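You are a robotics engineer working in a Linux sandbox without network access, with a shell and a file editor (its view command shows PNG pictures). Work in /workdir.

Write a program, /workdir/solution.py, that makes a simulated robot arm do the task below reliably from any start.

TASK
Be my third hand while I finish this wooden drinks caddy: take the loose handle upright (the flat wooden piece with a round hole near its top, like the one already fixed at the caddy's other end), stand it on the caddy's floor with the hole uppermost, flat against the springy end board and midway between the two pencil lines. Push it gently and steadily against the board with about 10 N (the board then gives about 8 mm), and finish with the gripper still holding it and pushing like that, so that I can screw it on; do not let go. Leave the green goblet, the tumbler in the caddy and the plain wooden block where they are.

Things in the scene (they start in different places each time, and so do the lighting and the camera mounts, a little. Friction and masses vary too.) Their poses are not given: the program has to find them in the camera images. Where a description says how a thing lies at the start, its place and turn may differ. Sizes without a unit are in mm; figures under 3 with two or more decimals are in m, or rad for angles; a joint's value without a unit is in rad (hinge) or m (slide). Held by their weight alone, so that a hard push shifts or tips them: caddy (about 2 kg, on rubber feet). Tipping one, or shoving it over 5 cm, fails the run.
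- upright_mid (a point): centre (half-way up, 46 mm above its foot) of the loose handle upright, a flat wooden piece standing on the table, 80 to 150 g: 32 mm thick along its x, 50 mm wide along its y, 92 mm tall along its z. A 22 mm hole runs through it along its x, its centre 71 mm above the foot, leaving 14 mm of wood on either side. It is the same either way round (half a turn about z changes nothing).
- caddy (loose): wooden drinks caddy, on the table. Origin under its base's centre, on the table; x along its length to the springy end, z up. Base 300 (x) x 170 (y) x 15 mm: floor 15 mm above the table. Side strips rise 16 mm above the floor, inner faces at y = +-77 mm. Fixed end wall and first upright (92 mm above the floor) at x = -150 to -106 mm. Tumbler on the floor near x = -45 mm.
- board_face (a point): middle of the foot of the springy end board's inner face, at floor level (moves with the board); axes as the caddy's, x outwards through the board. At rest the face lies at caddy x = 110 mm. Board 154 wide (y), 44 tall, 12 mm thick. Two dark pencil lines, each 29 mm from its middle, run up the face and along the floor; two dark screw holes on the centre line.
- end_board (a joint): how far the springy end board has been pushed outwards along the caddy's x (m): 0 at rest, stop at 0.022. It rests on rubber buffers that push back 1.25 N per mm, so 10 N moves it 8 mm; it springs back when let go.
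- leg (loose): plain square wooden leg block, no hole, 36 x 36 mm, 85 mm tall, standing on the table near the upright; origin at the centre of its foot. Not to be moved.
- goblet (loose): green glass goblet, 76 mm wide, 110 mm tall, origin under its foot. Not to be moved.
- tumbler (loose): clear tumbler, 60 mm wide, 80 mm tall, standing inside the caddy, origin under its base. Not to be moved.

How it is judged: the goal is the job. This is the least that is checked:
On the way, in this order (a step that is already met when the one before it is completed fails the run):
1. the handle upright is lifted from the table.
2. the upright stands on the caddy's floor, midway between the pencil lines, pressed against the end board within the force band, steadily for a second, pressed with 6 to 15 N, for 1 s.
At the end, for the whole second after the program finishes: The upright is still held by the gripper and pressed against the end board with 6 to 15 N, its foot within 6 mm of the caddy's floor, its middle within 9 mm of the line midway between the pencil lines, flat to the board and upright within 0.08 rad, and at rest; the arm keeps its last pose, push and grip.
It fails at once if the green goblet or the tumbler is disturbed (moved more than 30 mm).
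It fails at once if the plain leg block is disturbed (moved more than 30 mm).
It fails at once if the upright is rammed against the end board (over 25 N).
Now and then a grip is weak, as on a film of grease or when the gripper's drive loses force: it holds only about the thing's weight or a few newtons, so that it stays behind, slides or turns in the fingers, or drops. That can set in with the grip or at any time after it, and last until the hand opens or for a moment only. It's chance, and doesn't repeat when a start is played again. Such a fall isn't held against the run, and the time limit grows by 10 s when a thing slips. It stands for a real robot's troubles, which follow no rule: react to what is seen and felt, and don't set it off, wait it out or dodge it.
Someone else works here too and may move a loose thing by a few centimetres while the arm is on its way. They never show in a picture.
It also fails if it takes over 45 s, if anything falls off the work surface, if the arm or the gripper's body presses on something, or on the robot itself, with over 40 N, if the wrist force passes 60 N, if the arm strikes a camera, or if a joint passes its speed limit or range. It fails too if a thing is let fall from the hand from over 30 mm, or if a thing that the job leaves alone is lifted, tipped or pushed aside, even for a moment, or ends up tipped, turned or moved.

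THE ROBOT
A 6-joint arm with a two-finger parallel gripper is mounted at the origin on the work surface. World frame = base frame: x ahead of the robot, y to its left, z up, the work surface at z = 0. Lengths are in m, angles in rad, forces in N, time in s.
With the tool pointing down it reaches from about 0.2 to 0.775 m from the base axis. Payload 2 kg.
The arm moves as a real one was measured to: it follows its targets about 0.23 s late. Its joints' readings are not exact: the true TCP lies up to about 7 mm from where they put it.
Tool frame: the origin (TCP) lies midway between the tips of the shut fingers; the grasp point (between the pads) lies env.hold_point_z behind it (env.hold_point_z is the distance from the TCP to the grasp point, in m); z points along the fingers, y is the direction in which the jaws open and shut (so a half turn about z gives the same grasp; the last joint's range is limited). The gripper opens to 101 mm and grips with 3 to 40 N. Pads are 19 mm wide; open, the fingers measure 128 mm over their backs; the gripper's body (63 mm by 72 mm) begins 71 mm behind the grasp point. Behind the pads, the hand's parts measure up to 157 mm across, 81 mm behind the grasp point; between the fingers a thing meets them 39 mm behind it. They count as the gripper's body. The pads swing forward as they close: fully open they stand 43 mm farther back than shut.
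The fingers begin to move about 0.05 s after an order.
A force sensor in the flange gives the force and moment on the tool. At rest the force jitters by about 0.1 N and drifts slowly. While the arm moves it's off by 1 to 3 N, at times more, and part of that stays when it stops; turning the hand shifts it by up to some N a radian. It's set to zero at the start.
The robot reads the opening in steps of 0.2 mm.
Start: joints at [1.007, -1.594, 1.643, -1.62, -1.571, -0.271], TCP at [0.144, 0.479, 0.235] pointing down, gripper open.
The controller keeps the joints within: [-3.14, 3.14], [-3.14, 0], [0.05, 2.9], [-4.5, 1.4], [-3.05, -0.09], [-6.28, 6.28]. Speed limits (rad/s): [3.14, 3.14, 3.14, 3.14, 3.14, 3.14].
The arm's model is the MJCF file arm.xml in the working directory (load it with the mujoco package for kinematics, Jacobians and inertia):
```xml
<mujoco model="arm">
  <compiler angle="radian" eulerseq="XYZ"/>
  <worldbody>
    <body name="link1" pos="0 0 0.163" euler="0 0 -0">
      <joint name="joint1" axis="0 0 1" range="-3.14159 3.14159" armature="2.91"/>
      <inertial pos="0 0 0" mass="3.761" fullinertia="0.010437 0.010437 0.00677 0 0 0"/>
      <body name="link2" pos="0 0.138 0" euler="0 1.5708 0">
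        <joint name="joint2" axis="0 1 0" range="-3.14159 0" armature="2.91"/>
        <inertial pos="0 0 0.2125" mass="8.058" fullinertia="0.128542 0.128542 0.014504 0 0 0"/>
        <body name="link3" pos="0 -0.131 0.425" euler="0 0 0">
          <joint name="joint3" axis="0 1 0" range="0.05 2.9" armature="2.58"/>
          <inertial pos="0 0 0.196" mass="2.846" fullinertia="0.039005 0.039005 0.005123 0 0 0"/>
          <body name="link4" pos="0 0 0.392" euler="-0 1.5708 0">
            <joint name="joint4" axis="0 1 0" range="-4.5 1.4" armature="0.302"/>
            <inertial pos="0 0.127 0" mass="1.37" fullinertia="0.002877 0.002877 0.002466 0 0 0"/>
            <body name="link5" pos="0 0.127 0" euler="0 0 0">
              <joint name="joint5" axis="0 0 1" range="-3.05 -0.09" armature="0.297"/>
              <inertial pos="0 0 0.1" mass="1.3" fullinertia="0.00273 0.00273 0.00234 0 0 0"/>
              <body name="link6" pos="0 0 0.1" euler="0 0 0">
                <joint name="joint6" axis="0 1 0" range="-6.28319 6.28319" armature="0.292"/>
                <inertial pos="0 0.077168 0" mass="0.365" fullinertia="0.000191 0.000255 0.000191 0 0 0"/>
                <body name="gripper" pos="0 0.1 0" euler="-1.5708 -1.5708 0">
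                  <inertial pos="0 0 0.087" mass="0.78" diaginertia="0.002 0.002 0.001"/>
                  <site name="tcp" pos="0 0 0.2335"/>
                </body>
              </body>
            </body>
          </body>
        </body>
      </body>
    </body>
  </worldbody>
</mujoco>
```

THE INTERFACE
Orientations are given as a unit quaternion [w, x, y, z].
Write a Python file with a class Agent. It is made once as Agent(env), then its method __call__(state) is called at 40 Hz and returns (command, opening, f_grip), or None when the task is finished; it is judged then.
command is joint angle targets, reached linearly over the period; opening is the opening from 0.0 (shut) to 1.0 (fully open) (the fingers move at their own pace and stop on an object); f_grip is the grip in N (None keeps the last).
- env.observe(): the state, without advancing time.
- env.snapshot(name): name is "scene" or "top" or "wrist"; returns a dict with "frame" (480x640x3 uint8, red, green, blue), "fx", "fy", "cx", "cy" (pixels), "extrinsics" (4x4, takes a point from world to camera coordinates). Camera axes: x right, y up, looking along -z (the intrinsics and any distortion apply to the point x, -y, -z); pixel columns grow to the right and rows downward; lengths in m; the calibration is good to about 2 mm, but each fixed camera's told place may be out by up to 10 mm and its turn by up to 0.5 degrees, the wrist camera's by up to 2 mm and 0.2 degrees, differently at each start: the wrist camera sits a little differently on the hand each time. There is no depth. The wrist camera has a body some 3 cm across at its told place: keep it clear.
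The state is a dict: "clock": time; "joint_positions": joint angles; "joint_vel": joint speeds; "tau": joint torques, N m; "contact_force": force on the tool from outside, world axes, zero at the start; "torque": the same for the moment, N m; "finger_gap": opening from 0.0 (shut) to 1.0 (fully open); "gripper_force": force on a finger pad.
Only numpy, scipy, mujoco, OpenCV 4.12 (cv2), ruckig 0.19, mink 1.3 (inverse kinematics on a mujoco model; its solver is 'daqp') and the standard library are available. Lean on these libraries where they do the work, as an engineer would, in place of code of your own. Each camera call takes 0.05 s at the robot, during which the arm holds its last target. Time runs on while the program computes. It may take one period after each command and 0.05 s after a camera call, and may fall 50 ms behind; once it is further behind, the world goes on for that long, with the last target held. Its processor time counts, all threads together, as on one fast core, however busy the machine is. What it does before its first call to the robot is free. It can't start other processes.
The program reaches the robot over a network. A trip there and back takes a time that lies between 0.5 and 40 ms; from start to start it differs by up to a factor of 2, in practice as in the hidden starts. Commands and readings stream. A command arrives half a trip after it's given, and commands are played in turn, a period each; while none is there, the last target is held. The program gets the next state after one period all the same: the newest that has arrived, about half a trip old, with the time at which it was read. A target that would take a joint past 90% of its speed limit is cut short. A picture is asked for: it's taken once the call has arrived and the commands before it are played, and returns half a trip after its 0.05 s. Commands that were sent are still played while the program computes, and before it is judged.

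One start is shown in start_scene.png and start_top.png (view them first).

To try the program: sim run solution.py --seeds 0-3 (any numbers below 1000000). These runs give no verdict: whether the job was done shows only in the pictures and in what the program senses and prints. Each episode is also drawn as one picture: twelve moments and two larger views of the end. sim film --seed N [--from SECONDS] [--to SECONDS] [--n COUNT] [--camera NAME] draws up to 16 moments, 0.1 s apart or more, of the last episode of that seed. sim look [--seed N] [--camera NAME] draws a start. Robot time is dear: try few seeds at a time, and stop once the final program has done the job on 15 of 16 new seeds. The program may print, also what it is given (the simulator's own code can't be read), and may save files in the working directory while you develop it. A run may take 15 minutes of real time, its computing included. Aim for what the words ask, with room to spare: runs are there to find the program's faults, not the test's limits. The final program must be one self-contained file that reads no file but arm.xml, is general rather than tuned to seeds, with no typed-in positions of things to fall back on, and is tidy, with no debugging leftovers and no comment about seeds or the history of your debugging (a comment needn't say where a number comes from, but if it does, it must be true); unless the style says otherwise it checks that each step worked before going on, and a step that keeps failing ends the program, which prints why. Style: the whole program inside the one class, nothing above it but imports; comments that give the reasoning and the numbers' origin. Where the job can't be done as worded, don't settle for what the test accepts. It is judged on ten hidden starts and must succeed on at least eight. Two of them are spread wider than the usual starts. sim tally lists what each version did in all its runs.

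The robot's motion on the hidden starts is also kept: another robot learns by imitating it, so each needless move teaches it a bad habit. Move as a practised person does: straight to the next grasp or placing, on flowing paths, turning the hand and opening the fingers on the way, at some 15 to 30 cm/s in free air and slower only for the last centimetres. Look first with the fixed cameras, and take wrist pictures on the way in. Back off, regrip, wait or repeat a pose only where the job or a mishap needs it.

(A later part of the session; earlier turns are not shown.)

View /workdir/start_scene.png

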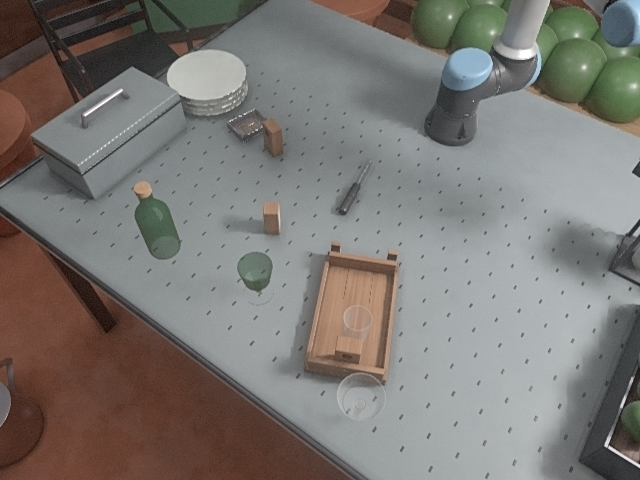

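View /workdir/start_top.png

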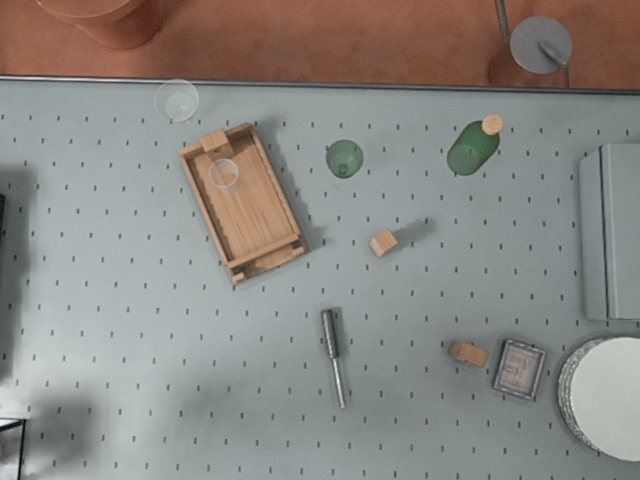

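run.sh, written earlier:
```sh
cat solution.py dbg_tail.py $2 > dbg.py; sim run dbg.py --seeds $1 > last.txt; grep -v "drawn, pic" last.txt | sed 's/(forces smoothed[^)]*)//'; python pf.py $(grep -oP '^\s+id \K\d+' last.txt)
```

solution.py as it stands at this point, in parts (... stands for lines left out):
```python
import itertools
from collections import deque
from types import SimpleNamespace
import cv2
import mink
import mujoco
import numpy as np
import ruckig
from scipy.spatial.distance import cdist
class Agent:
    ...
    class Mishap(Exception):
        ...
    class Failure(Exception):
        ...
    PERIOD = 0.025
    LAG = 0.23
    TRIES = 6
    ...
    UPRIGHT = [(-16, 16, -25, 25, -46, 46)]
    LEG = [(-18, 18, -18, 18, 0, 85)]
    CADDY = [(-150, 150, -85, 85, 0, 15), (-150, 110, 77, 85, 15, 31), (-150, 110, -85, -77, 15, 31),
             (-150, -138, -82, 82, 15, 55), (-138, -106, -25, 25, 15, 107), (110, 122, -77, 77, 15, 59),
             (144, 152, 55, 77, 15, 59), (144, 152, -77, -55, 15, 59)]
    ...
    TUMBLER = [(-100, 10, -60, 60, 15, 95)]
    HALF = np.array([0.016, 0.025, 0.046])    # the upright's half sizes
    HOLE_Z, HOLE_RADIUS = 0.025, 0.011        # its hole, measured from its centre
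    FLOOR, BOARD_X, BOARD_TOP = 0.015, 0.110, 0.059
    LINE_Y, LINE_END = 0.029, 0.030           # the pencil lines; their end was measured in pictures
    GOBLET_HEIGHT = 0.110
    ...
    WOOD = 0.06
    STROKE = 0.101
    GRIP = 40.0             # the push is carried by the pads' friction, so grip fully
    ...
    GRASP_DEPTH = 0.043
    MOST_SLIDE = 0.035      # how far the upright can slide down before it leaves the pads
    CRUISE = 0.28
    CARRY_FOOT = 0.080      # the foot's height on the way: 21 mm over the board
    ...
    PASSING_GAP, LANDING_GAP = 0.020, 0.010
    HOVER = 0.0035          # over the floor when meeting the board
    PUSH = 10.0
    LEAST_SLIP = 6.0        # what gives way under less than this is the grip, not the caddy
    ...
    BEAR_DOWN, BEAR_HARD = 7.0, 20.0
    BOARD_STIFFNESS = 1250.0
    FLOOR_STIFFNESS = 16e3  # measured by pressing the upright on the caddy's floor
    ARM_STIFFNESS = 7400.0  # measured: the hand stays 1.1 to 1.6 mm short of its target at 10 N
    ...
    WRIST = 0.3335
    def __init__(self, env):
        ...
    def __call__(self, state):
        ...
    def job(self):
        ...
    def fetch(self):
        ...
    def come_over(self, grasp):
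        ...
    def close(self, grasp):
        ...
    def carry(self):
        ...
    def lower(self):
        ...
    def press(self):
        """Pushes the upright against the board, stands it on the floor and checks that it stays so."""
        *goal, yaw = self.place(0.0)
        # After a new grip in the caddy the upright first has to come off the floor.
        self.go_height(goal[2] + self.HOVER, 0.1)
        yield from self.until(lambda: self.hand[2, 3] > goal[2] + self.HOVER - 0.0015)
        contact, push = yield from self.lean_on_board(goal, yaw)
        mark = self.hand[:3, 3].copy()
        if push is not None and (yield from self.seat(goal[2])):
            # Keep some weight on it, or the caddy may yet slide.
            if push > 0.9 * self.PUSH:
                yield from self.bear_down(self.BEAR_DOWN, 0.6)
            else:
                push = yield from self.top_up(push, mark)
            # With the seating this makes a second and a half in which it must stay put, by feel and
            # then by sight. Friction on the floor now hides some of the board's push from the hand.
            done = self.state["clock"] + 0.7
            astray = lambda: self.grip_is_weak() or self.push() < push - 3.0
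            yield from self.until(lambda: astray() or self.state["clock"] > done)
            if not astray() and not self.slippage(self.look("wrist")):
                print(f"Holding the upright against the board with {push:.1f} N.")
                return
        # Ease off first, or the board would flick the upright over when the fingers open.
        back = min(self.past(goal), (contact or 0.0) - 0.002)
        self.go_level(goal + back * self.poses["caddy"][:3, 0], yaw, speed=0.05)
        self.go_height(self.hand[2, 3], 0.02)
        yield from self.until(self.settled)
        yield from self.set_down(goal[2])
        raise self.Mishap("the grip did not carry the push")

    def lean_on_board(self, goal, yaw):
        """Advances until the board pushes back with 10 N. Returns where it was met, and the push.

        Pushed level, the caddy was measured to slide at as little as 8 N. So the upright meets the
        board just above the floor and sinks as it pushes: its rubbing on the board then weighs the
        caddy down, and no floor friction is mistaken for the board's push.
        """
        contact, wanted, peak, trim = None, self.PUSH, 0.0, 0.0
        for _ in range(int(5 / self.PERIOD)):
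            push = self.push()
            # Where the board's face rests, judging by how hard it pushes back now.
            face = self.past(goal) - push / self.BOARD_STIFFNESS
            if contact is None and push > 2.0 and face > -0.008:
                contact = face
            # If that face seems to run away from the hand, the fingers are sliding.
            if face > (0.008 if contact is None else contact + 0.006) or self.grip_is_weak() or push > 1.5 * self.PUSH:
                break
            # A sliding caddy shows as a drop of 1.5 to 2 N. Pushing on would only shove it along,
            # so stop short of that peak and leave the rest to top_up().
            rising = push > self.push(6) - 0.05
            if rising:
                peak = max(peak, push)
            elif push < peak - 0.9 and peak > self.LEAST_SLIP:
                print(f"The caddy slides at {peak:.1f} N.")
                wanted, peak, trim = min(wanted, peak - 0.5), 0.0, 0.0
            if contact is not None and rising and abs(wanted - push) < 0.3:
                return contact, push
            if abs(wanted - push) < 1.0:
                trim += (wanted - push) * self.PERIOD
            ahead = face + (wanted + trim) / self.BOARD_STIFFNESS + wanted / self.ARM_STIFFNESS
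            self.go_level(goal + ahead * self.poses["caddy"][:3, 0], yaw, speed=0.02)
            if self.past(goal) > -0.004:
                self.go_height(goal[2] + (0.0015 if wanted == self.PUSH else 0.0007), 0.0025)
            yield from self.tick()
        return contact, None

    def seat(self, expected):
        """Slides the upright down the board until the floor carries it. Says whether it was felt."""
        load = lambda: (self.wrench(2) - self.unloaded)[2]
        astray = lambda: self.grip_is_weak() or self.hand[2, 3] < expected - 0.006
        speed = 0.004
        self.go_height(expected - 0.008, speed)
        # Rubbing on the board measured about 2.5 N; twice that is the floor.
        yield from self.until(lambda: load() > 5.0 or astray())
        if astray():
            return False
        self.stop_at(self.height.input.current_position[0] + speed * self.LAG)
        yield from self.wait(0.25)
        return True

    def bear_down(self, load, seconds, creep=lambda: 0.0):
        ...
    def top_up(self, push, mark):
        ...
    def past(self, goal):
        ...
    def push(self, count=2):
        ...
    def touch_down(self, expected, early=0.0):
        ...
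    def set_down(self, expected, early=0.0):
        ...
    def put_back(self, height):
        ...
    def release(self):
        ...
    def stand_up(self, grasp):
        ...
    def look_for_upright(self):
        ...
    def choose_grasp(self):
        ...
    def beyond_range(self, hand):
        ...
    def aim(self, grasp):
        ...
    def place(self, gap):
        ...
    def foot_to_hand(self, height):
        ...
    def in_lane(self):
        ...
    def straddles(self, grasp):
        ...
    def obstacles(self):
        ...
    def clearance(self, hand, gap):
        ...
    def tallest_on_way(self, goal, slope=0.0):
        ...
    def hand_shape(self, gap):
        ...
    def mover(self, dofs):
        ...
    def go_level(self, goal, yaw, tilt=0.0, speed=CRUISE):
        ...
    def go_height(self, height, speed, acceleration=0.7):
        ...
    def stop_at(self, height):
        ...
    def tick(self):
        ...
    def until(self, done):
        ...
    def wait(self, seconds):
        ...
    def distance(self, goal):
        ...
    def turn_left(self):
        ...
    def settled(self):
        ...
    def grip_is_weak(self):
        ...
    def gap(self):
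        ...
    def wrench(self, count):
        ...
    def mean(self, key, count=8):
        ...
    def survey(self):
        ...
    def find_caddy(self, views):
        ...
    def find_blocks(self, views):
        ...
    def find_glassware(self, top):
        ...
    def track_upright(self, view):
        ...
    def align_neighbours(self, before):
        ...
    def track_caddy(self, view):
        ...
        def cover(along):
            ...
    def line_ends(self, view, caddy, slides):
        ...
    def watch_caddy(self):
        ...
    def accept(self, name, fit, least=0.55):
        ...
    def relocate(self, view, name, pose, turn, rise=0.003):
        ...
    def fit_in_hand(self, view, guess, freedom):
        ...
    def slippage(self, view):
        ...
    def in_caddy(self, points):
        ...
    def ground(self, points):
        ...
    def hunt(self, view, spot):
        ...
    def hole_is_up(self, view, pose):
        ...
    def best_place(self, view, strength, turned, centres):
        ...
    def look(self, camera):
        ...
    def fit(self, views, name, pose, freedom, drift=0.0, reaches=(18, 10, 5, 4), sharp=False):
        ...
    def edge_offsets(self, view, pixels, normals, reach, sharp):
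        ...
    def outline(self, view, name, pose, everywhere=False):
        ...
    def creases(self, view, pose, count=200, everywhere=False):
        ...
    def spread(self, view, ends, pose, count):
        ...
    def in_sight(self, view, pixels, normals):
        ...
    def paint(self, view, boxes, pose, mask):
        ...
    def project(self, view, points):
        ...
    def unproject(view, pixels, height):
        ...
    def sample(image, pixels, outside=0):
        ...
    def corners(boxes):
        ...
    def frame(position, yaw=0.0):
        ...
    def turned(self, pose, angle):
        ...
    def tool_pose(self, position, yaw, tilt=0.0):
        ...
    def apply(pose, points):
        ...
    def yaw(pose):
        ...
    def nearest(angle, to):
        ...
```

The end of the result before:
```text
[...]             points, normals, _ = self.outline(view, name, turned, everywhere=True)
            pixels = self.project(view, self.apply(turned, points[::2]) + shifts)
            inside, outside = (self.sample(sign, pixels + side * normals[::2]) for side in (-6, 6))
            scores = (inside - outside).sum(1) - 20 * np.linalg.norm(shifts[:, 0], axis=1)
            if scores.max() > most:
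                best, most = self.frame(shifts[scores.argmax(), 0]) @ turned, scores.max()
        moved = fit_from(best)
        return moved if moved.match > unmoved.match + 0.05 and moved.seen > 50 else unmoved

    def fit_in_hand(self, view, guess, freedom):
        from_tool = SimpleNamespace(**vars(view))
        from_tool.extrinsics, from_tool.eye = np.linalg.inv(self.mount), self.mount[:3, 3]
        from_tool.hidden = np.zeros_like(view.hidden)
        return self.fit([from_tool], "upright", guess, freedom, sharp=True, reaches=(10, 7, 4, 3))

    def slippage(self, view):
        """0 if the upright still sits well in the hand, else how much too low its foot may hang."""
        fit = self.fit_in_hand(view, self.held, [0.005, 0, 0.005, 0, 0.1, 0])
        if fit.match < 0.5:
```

```bash
cd /workdir && sh run.sh 100-103
```

```text
seed 100: ran (14.71 s, 0.11 s of it while the program computed)
  peaks : {'wrist_N': 13.08, 'joint_speed': 0.45}
  printed:
    id 430262407
    Holding the upright against the board with 9.7 N.
     (room 34 gap 72 yaw 0.63 tilt 0.00 True) come_over@0.0 [u m0.65 n151 d5 z44.7] (room 33 gap 72 yaw 0.58 tilt 0.00 True) [u m0.78 n151 d3 z46.7] (room 35 gap 72 yaw 0.58 tilt 0.00 True) fetch@3.7 [u m0.91 n151 d3 z46.7] close@4.9 <h m0.78 1.1,0.3,-3.6 r-0.006> carry@5.3 <h m0.79 0.0,0.0,-0.3 r-0.005> [c m0.86 n91 d3 z5.8] [c m0.92 n102 d0 z5.1] <h m0.79 -0.2,0.0,0.1 r-0.001> lower@7.4 <h m0.76 -0.0,0.0,0.2 r0.008> [c m0.91 n79 d3 z3.5] lean_on_board@8.7 seat@10.7 bear_down@11.7 press@12.3 <h m0.78 0.0,0.0,0.2 r0.011> @13.0
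seed 101: ran (16.03 s, 0.07 s of it while the program computed)
  peaks : {'wrist_N': 10.86, 'joint_speed': 0.28}
  printed:
    id 430282710
    Holding the upright against the board with 9.7 N.
     (room 45 gap 72 yaw 0.91 tilt -0.00 True) come_over@0.0 [u m0.94 n100 d14 z47.2] [l m0.96 n119 d12 z-1.0] (room 44 gap 72 yaw 0.93 tilt -0.00 True) [u m0.92 n146 d3 z49.1] [l m0.78 n151 d2 z-2.4] (room 45 gap 72 yaw 0.92 tilt -0.00 True) fetch@4.2 [u m0.89 n151 d0 z49.6] close@5.4 <h m0.79 0.5,0.6,-1.3 r-0.004> carry@5.7 <h m0.75 0.1,0.0,-0.1 r-0.002> [c m0.87 n128 d10 z5.0] [c m0.91 n101 d0 z6.0] <h m0.74 0.4,0.0,-0.6 r-0.010> lower@8.4 <h m0.76 0.2,0.0,-0.4 r-0.012> [c m0.95 n81 d1 z5.9] lean_on_board@9.7 seat@11.6 bear_down@13.1 press@13.7 <h m0.75 0.7,0.0,-0.5 r-0.000> @14.4
seed 102: ran (15.8 s)
  peaks : {'wrist_N': 12.03, 'joint_speed': 0.38}; upsets: ['upright was moved 26 mm at 3.2 s']
  printed:
    id 430290909
    Holding the upright against the board with 9.7 N.
     (room 50 gap 72 yaw 0.84 tilt -0.00 True) come_over@0.0 [u m0.92 n105 d26 z45.5] (room 50 gap 72 yaw 0.89 tilt -0.00 True) [u m0.91 n151 d2 z45.7] (room 50 gap 72 yaw 0.86 tilt -0.00 True) fetch@3.9 [u m0.89 n151 d0 z46.3] close@5.0 <h m0.75 0.2,0.2,-1.3 r-0.007> carry@5.4 <h m0.75 0.1,-0.0,-0.3 r-0.004> [c m0.87 n126 d10 z1.5] [c m0.89 n97 d0 z2.7] <h m0.71 0.5,0.0,-0.5 r-0.009> lower@8.3 <h m0.73 0.2,0.0,-0.2 r-0.010> [c m0.94 n80 d0 z2.7] lean_on_board@9.5 seat@11.5 bear_down@12.9 press@13.5 <h m0.69 0.4,0.0,-0.1 r0.002> @14.2
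seed 103: ran (15.52 s, 0.12 s of it while the program computed)
  peaks : {'wrist_N': 12.75, 'joint_speed': 0.34}; upsets: ['upright was moved 18 mm at 3.2 s']
  printed:
    id 430263412
    Holding the upright against the board with 9.7 N.
     (room 50 gap 72 yaw 0.18 tilt -0.00 True) come_over@0.0 [u m0.94 n151 d32 z47.4] (room 50 gap 72 yaw 0.21 tilt -0.00 True) [u m0.93 n151 d2 z48.2] (room 50 gap 72 yaw 0.20 tilt -0.00 True) fetch@4.0 [u m0.92 n151 d0 z48.3] close@5.1 <h m0.76 0.5,1.4,-1.1 r-0.004> carry@5.4 <h m0.77 -0.0,0.0,-0.2 r-0.003> [c m0.84 n113 d11 z2.4] [c m0.89 n98 d1 z4.6] <h m0.70 0.1,0.0,-0.2 r-0.003> lower@8.1 <h m0.68 0.2,0.0,-0.2 r-0.002> [c m0.93 n82 d0 z4.6] lean_on_board@9.3 seat@11.2 bear_down@12.6 press@13.2 <h m0.67 0.3,0.0,-0.3 r0.001> @13.9
4 run
```

```bash
cd /workdir && grep "drawn" last.txt | head; cat > fin.py <<'E'
import pickle,sys,cv2,numpy as np
ims=[]
for i in sys.argv[1:]:
    f=open(f'data/run_{i}.pkl','rb');L=[]
    try:
        while 1:
            x=pickle.load(f)
            if x[0]=='pic': L.append(x)
    except EOFError: pass
    w=[x for x in L if x[1]=='wrist'][-1][4]['frame']; s=[x for x in L if x[1]=='scene'][-1][4]['frame']
    ims.append(np.vstack([cv2.resize(w,(480,360)),cv2.resize(s,(480,360))]))
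cv2.imwrite('pics/fin.png',np.hstack(ims)[...,::-1])
E
python fin.py $(grep -oP '^\s+id \K\d+' last.txt)
```

View /workdir/pics/fin.png

View /workdir/pics/z2.png

```text
seed 100 drawn, picture: /workdir/pics/film_60_100.png
seed 101 drawn, picture: /workdir/pics/film_60_101.png
seed 102 drawn, picture: /workdir/pics/film_60_102.png
seed 103 drawn, picture: /workdir/pics/film_60_103.png
```

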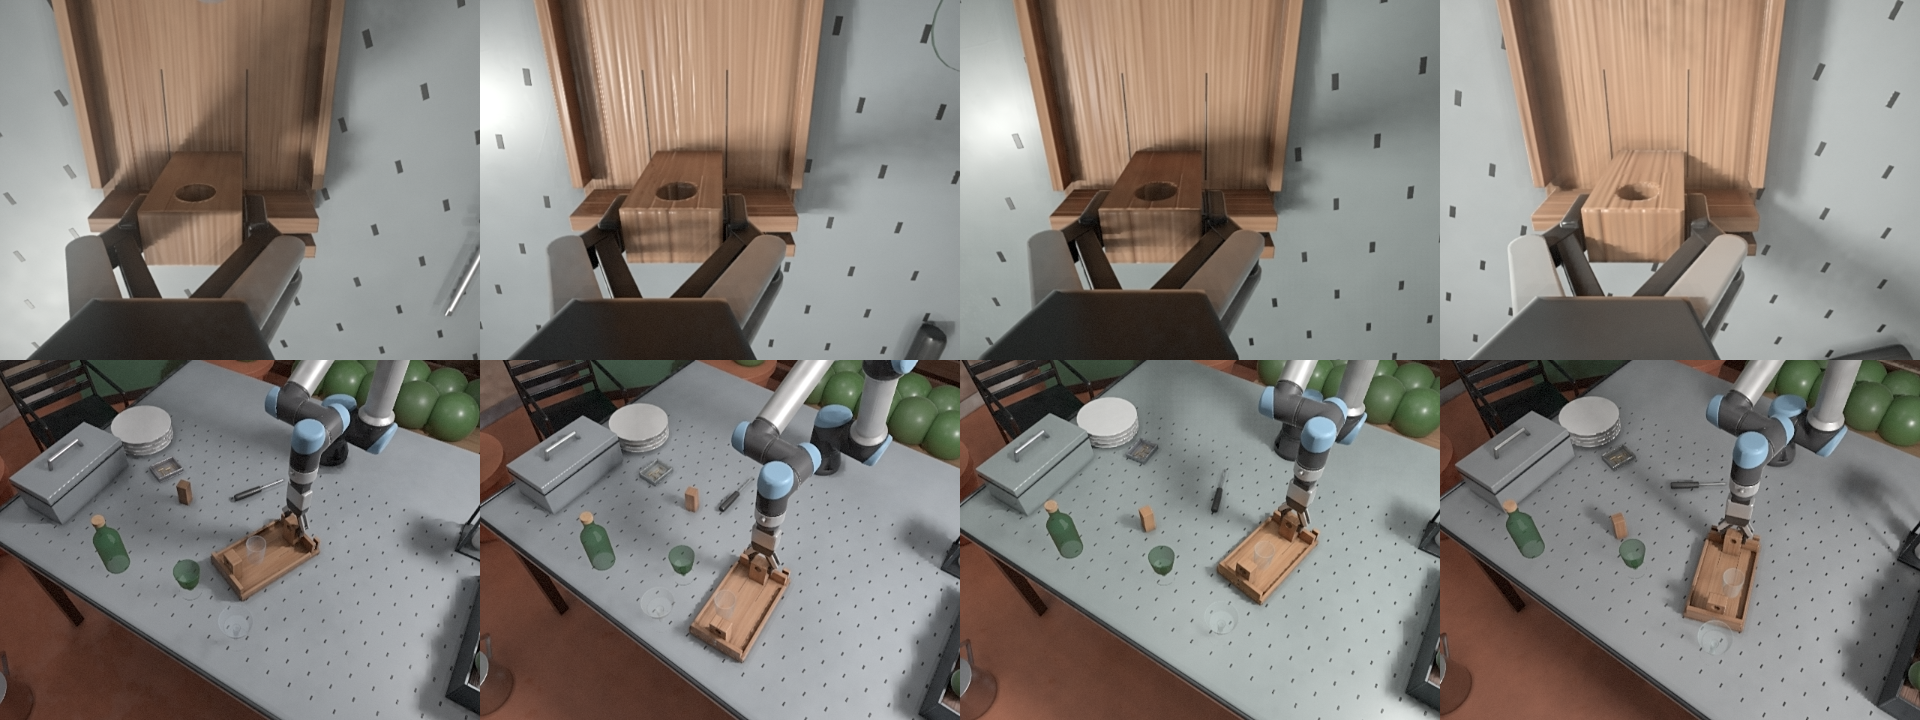

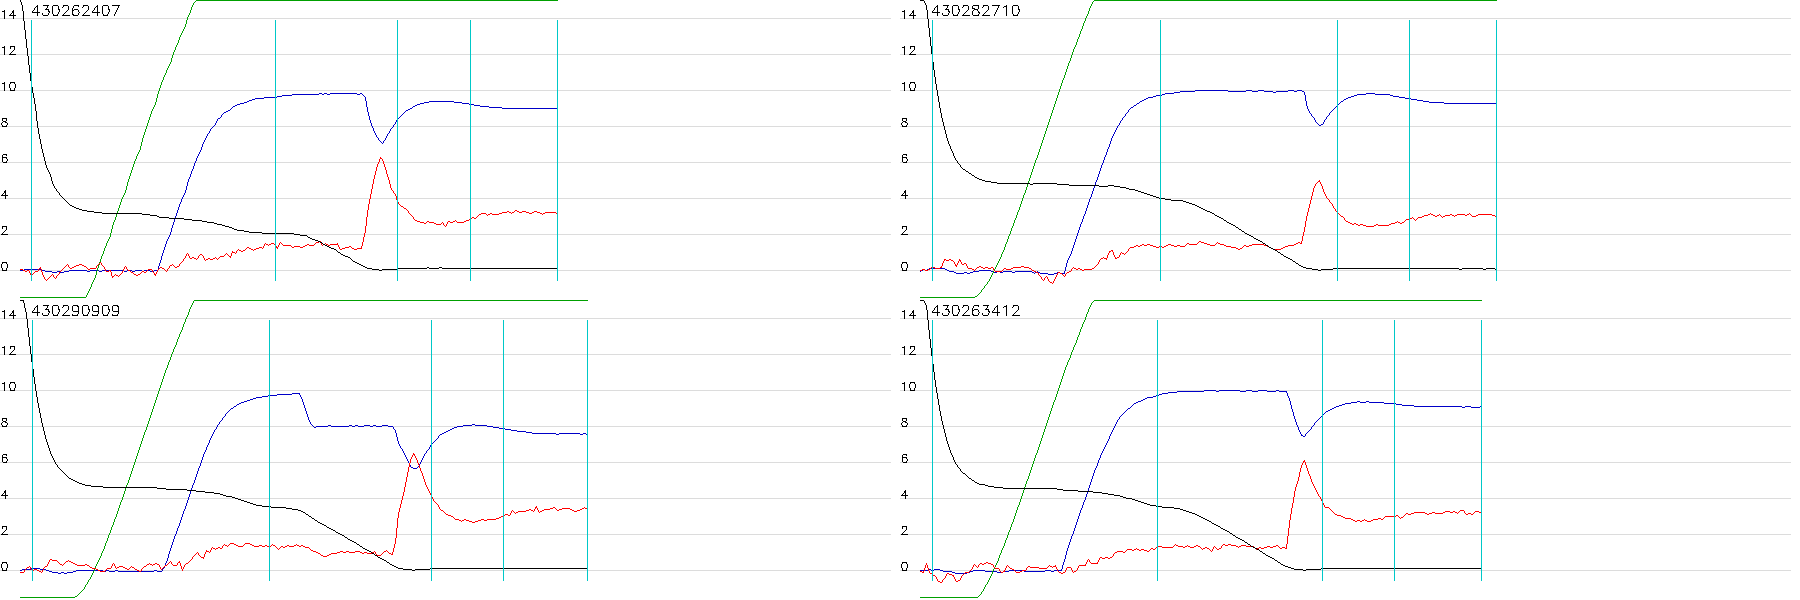

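```bash
cd /workdir && python - <<'E'
s=open('solution.py').read()
def rep(a,b):
    global s
    assert s.count(a)==1,a
    s=s.replace(a,b)
rep('''        contact, push = yield from self.lean_on_board(goal, yaw)
        mark = self.hand[:3, 3].copy()
        if push is not None and (yield from self.seat(goal[2])):
''','''        contact, leaning = yield from self.lean_on_board(goal, yaw)
        if leaning and (landing := (yield from self.seat(goal[2]))):
            push, mark = landing
''')
rep('''Returns where it was met, and the push.
''','''Returns where it was met, and if that worked.
''')
rep('''                return contact, push
''','''                return contact, True
''')
rep('''        return contact, None
''','''        return contact, False
''')
rep('''        """Slides the upright down the board until the floor carries it. Says whether it was felt."""
        load = lambda: (self.wrench(2) - self.unloaded)[2]
        astray = lambda: self.grip_is_weak() or self.hand[2, 3] < expected - 0.006
        speed = 0.004
        self.go_height(expected - 0.008, speed)
        # Rubbing on the board measured about 2.5 N; twice that is the floor.
        yield from self.until(lambda: load() > 5.0 or astray())
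        if astray():
            return False
        self.stop_at(self.height.input.current_position[0] + speed * self.LAG)
        yield from self.wait(0.25)
        return True
''','''        """Slides the upright down the board until the floor carries it; None if that is not felt.

        The caddy may still slide on the way down, and once landed the floor's friction spoils the
        reading. So this returns the push and the hand's place as they were 0.1 s before landing.
        """
        speed, readings = 0.004, deque(maxlen=5)
        self.go_height(expected - 0.008, speed)
        for _ in range(int(4 / self.PERIOD)):
            if self.grip_is_weak() or self.hand[2, 3] < expected - 0.006:
                break
            readings.append((self.push(), self.hand[:3, 3].copy()))
            # Rubbing on the board measured about 2.5 N; twice that is the floor.
            if (self.wrench(2) - self.unloaded)[2] > 5.0:
                self.stop_at(self.height.input.current_position[0] + speed * self.LAG)
                yield from self.wait(0.25)
                return readings[0]
            yield from self.tick()
        return None
''')
open('solution.py','w').write(s)
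E
sh run.sh 102; cat pf.py
```

View /workdir/pics/z2.png

```text
seed 102: ran (17.54 s, 0.07 s of it while the program computed)
  peaks : {'wrist_N': 21.94, 'joint_speed': 0.38}; upsets: ['upright was moved 26 mm at 3.3 s']
  printed:
    id 436744377
    Holding the upright against the board with 9.8 N.
     (room 50 gap 72 yaw 0.84 tilt -0.00 True) come_over@0.0 [u m0.92 n105 d26 z45.5] (room 50 gap 72 yaw 0.89 tilt -0.00 True) [u m0.91 n151 d2 z45.7] (room 50 gap 72 yaw 0.86 tilt -0.00 True) fetch@3.9 [u m0.89 n151 d0 z46.3] close@5.1 <h m0.75 0.3,0.2,-1.4 r-0.008> carry@5.4 <h m0.75 -0.0,0.0,-0.1 r-0.004> [c m0.87 n125 d10 z1.5] [c m0.89 n98 d0 z2.7] <h m0.72 0.4,0.0,-0.4 r-0.008> lower@8.4 <h m0.74 0.2,0.0,-0.1 r-0.009> [c m0.94 n80 d1 z2.7] lean_on_board@9.6 seat@11.6 bear_down@12.9 press@15.2 <h m0.69 0.2,0.0,-0.0 r0.000> @15.9
1 run
from lg import *
ids=sys.argv[1:];im=np.full((300*((len(ids)+1)//2),1800,3),255,np.uint8)
for n,i in enumerate(ids):
    r,x0=n//2,n%2*900
    S,P=load(i);C=P[-1][4]['caddy'];out=C[:3,0];ax=np.cross([0,0,1],out)
    for f in range(0,15,2): cv2.line(im,(x0,r*300+270-f*18),(x0+890,r*300+270-f*18),(220,220,220));cv2.putText(im,str(f),(x0,r*300+270-f*18),0,.4,(0,0,0))
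    cv2.putText(im,i,(x0+30,r*300+15),0,.5,(0,0,0))
    k=[j for j,s in enumerate(S) if s[0].startswith('press') and not S[j-1][0].startswith('press')]
    if not k: continue
    g=S[k[0]-4:k[0]+300];t=np.array([s[1]['clock'] for s in g]);t-=t[0]
    X=np.array([s[2][:3,3] for s in g]);M=np.array([s[1]['torque']@ax for s in g]);F=np.array([s[1]['contact_force'] for s in g])
    for y,c in (((M-M[:4].mean())/.342,(200,0,0)),((X-X[0])@out*1000-10,(0,160,0)),((F[:,2]-F[:4,2].mean())/2,(0,0,255)),((X[:,2]-X[:,2].min())*1000,(0,0,0))):
        cv2.polylines(im,[np.c_[x0+20+t*120,r*300+270-y.clip(-1.5,15)*18].astype(np.int32)],False,c)
    for j in range(1,len(g)):
        if g[j][0]!=g[j-1][0]: cv2.line(im,(int(x0+20+t[j]*120),r*300+20),(int(x0+20+t[j]*120),r*300+280),(200,200,0))
cv2.imwrite('pics/z2.png',im)
```

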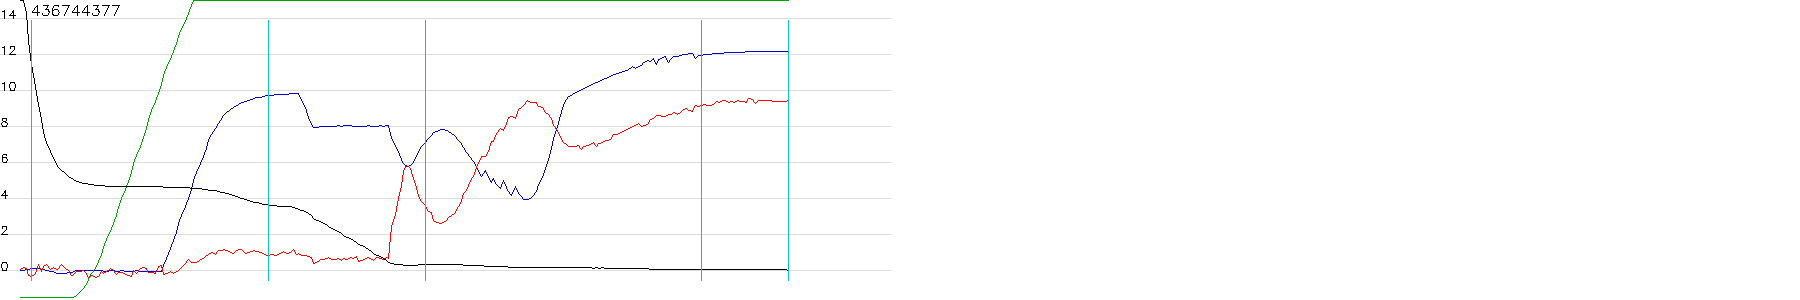

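```bash
cd /workdir && sh run.sh 104-107; python fin.py $(grep -oP '^\s+id \K\d+' last.txt)
```

View /workdir/pics/fin.png

View /workdir/pics/z2.png

```text
seed 104: ran (17.72 s, 0.08 s of it while the program computed)
  peaks : {'wrist_N': 21.74, 'joint_speed': 0.23}
  printed:
    id 440845112
    5.9 s: the grip went weak at the lift; taking it up again.
    The caddy slides at 9.3 N.
    Holding the upright against the board with 9.8 N.
     (room 42 gap 72 yaw -0.08 tilt 0.00 True) come_over@0.0 [u m0.68 n151 d6 z45.2] [l m0.91 n151 d7 z-2.5] (room 44 gap 72 yaw -0.08 tilt -0.00 True) [u m0.76 n151 d3 z49.1] (room 45 gap 72 yaw -0.06 tilt -0.00 True) fetch@3.4 [u m0.92 n151 d0 z50.2] close@4.5 <h m0.80 0.6,0.2,-0.3 r-0.002> carry@4.9 put_back@5.0 release@5.3 [u m0.93 n129 d1 z49.9] (room 45 gap 72 yaw -0.08 tilt 0.00 True) close@5.9 <h m0.84 0.9,0.1,-0.5 r-0.001> carry@6.3 <h m0.82 0.0,0.0,-0.0 r-0.000> [c m0.96 n114 d7 z5.4] [c m0.92 n99 d1 z5.6] <h m0.82 0.0,0.0,-0.0 r-0.001> lower@8.3 <h m0.80 -0.1,0.0,0.1 r-0.000> [c m0.93 n82 d1 z5.5] lean_on_board@9.5 seat@11.9 bear_down@13.1 press@15.3 <h m0.75 0.2,0.0,0.0 r0.006> @16.1
seed 105: ran (16.79 s, 0.16 s of it while the program computed)
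  peaks : {'wrist_N': 11.6, 'joint_speed': 0.26}; upsets: ['upright was moved 29 mm at 3.2 s']
  printed:
    id 440832409
    6.2 s: the grip went weak at the lift; taking it up again.
    The caddy slides at 9.6 N.
    Holding the upright against the board with 9.2 N.
     (room 50 gap 72 yaw -0.15 tilt 0.00 True) come_over@0.0 [u m0.95 n151 d21 z48.5] (room 50 gap 72 yaw -0.20 tilt 0.00 True) [u m0.85 n151 d2 z49.3] (room 50 gap 72 yaw -0.20 tilt 0.00 True) fetch@3.6 [u m0.94 n151 d1 z49.2] close@4.8 <h m0.74 0.4,2.3,-0.6 r0.004> carry@5.2 put_back@5.3 release@5.6 [u m0.93 n129 d1 z49.5] (room 50 gap 72 yaw -0.20 tilt 0.00 True) close@6.2 <h m0.77 0.6,2.2,-0.3 r0.008> carry@6.6 <h m0.77 -0.1,0.0,0.1 r-0.001> [c m0.81 n117 d12 z2.5] [c m0.91 n96 d2 z5.3] <h m0.79 0.1,0.0,-0.3 r-0.014> lower@9.0 <h m0.78 0.1,0.0,-0.2 r-0.016> [c m0.93 n80 d0 z4.6] lean_on_board@10.2 seat@12.7 bear_down@13.8 press@14.4 <h m0.77 0.4,0.0,-0.3 r-0.008> @15.1
seed 106: ran (15.84 s, 0.12 s of it while the program computed)
  peaks : {'wrist_N': 12.56, 'joint_speed': 0.53}
  printed:
    id 440875710
    Holding the upright against the board with 10.0 N.
     (room 38 gap 72 yaw 2.37 tilt -0.00 True) come_over@0.0 [u m0.85 n135 d10 z46.9] [l m0.92 n100 d11 z-1.9] (room 39 gap 72 yaw 2.37 tilt -0.00 True) [u m0.94 n151 d2 z47.2] (room 41 gap 72 yaw 2.36 tilt -0.00 True) fetch@4.0 [u m0.87 n151 d1 z48.7] close@5.1 <h m0.79 0.9,0.7,-2.5 r-0.012> carry@5.5 <h m0.78 0.1,0.0,-0.2 r-0.002> [c m0.87 n110 d7 z5.4] [c m0.95 n98 d1 z5.6] <h m0.75 0.1,0.0,-0.5 r-0.004> lower@8.3 <h m0.71 0.3,0.0,-0.7 r-0.003> [c m0.93 n80 d0 z5.5] lean_on_board@9.5 seat@11.5 bear_down@12.9 press@13.5 <h m0.75 0.4,0.0,-0.5 r0.007> @14.2
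seed 107: ran (16.27 s, 0.14 s of it while the program computed)
  peaks : {'wrist_N': 12.42, 'joint_speed': 0.39}
  printed:
    id 440825308
    Holding the upright against the board with 10.1 N.
     (room 50 gap 72 yaw 1.49 tilt -0.00 True) come_over@0.0 [u m0.96 n84 d7 z46.6] [l m0.95 n151 d9 z-2.9] (room 50 gap 72 yaw 1.49 tilt -0.00 True) [u m0.93 n151 d1 z47.2] [l m0.92 n151 d2 z-4.5] (room 50 gap 72 yaw 1.49 tilt -0.00 True) fetch@4.0 [u m0.90 n151 d0 z47.6] [l m0.91 n111 d1 z-4.4] close@5.3 <h m0.79 0.2,0.8,-1.8 r-0.011> carry@5.6 <h m0.79 0.1,0.0,-0.2 r-0.001> [c m0.85 n128 d4 z2.4] [c m0.93 n96 d0 z4.0] <h m0.72 0.4,0.0,-0.2 r-0.000> lower@8.6 <h m0.75 0.2,0.0,0.0 r0.004> [c m0.94 n78 d0 z3.9] lean_on_board@9.8 seat@11.9 bear_down@13.3 press@13.9 <h m0.71 0.7,0.0,-0.2 r0.007> @14.6
4 run
```

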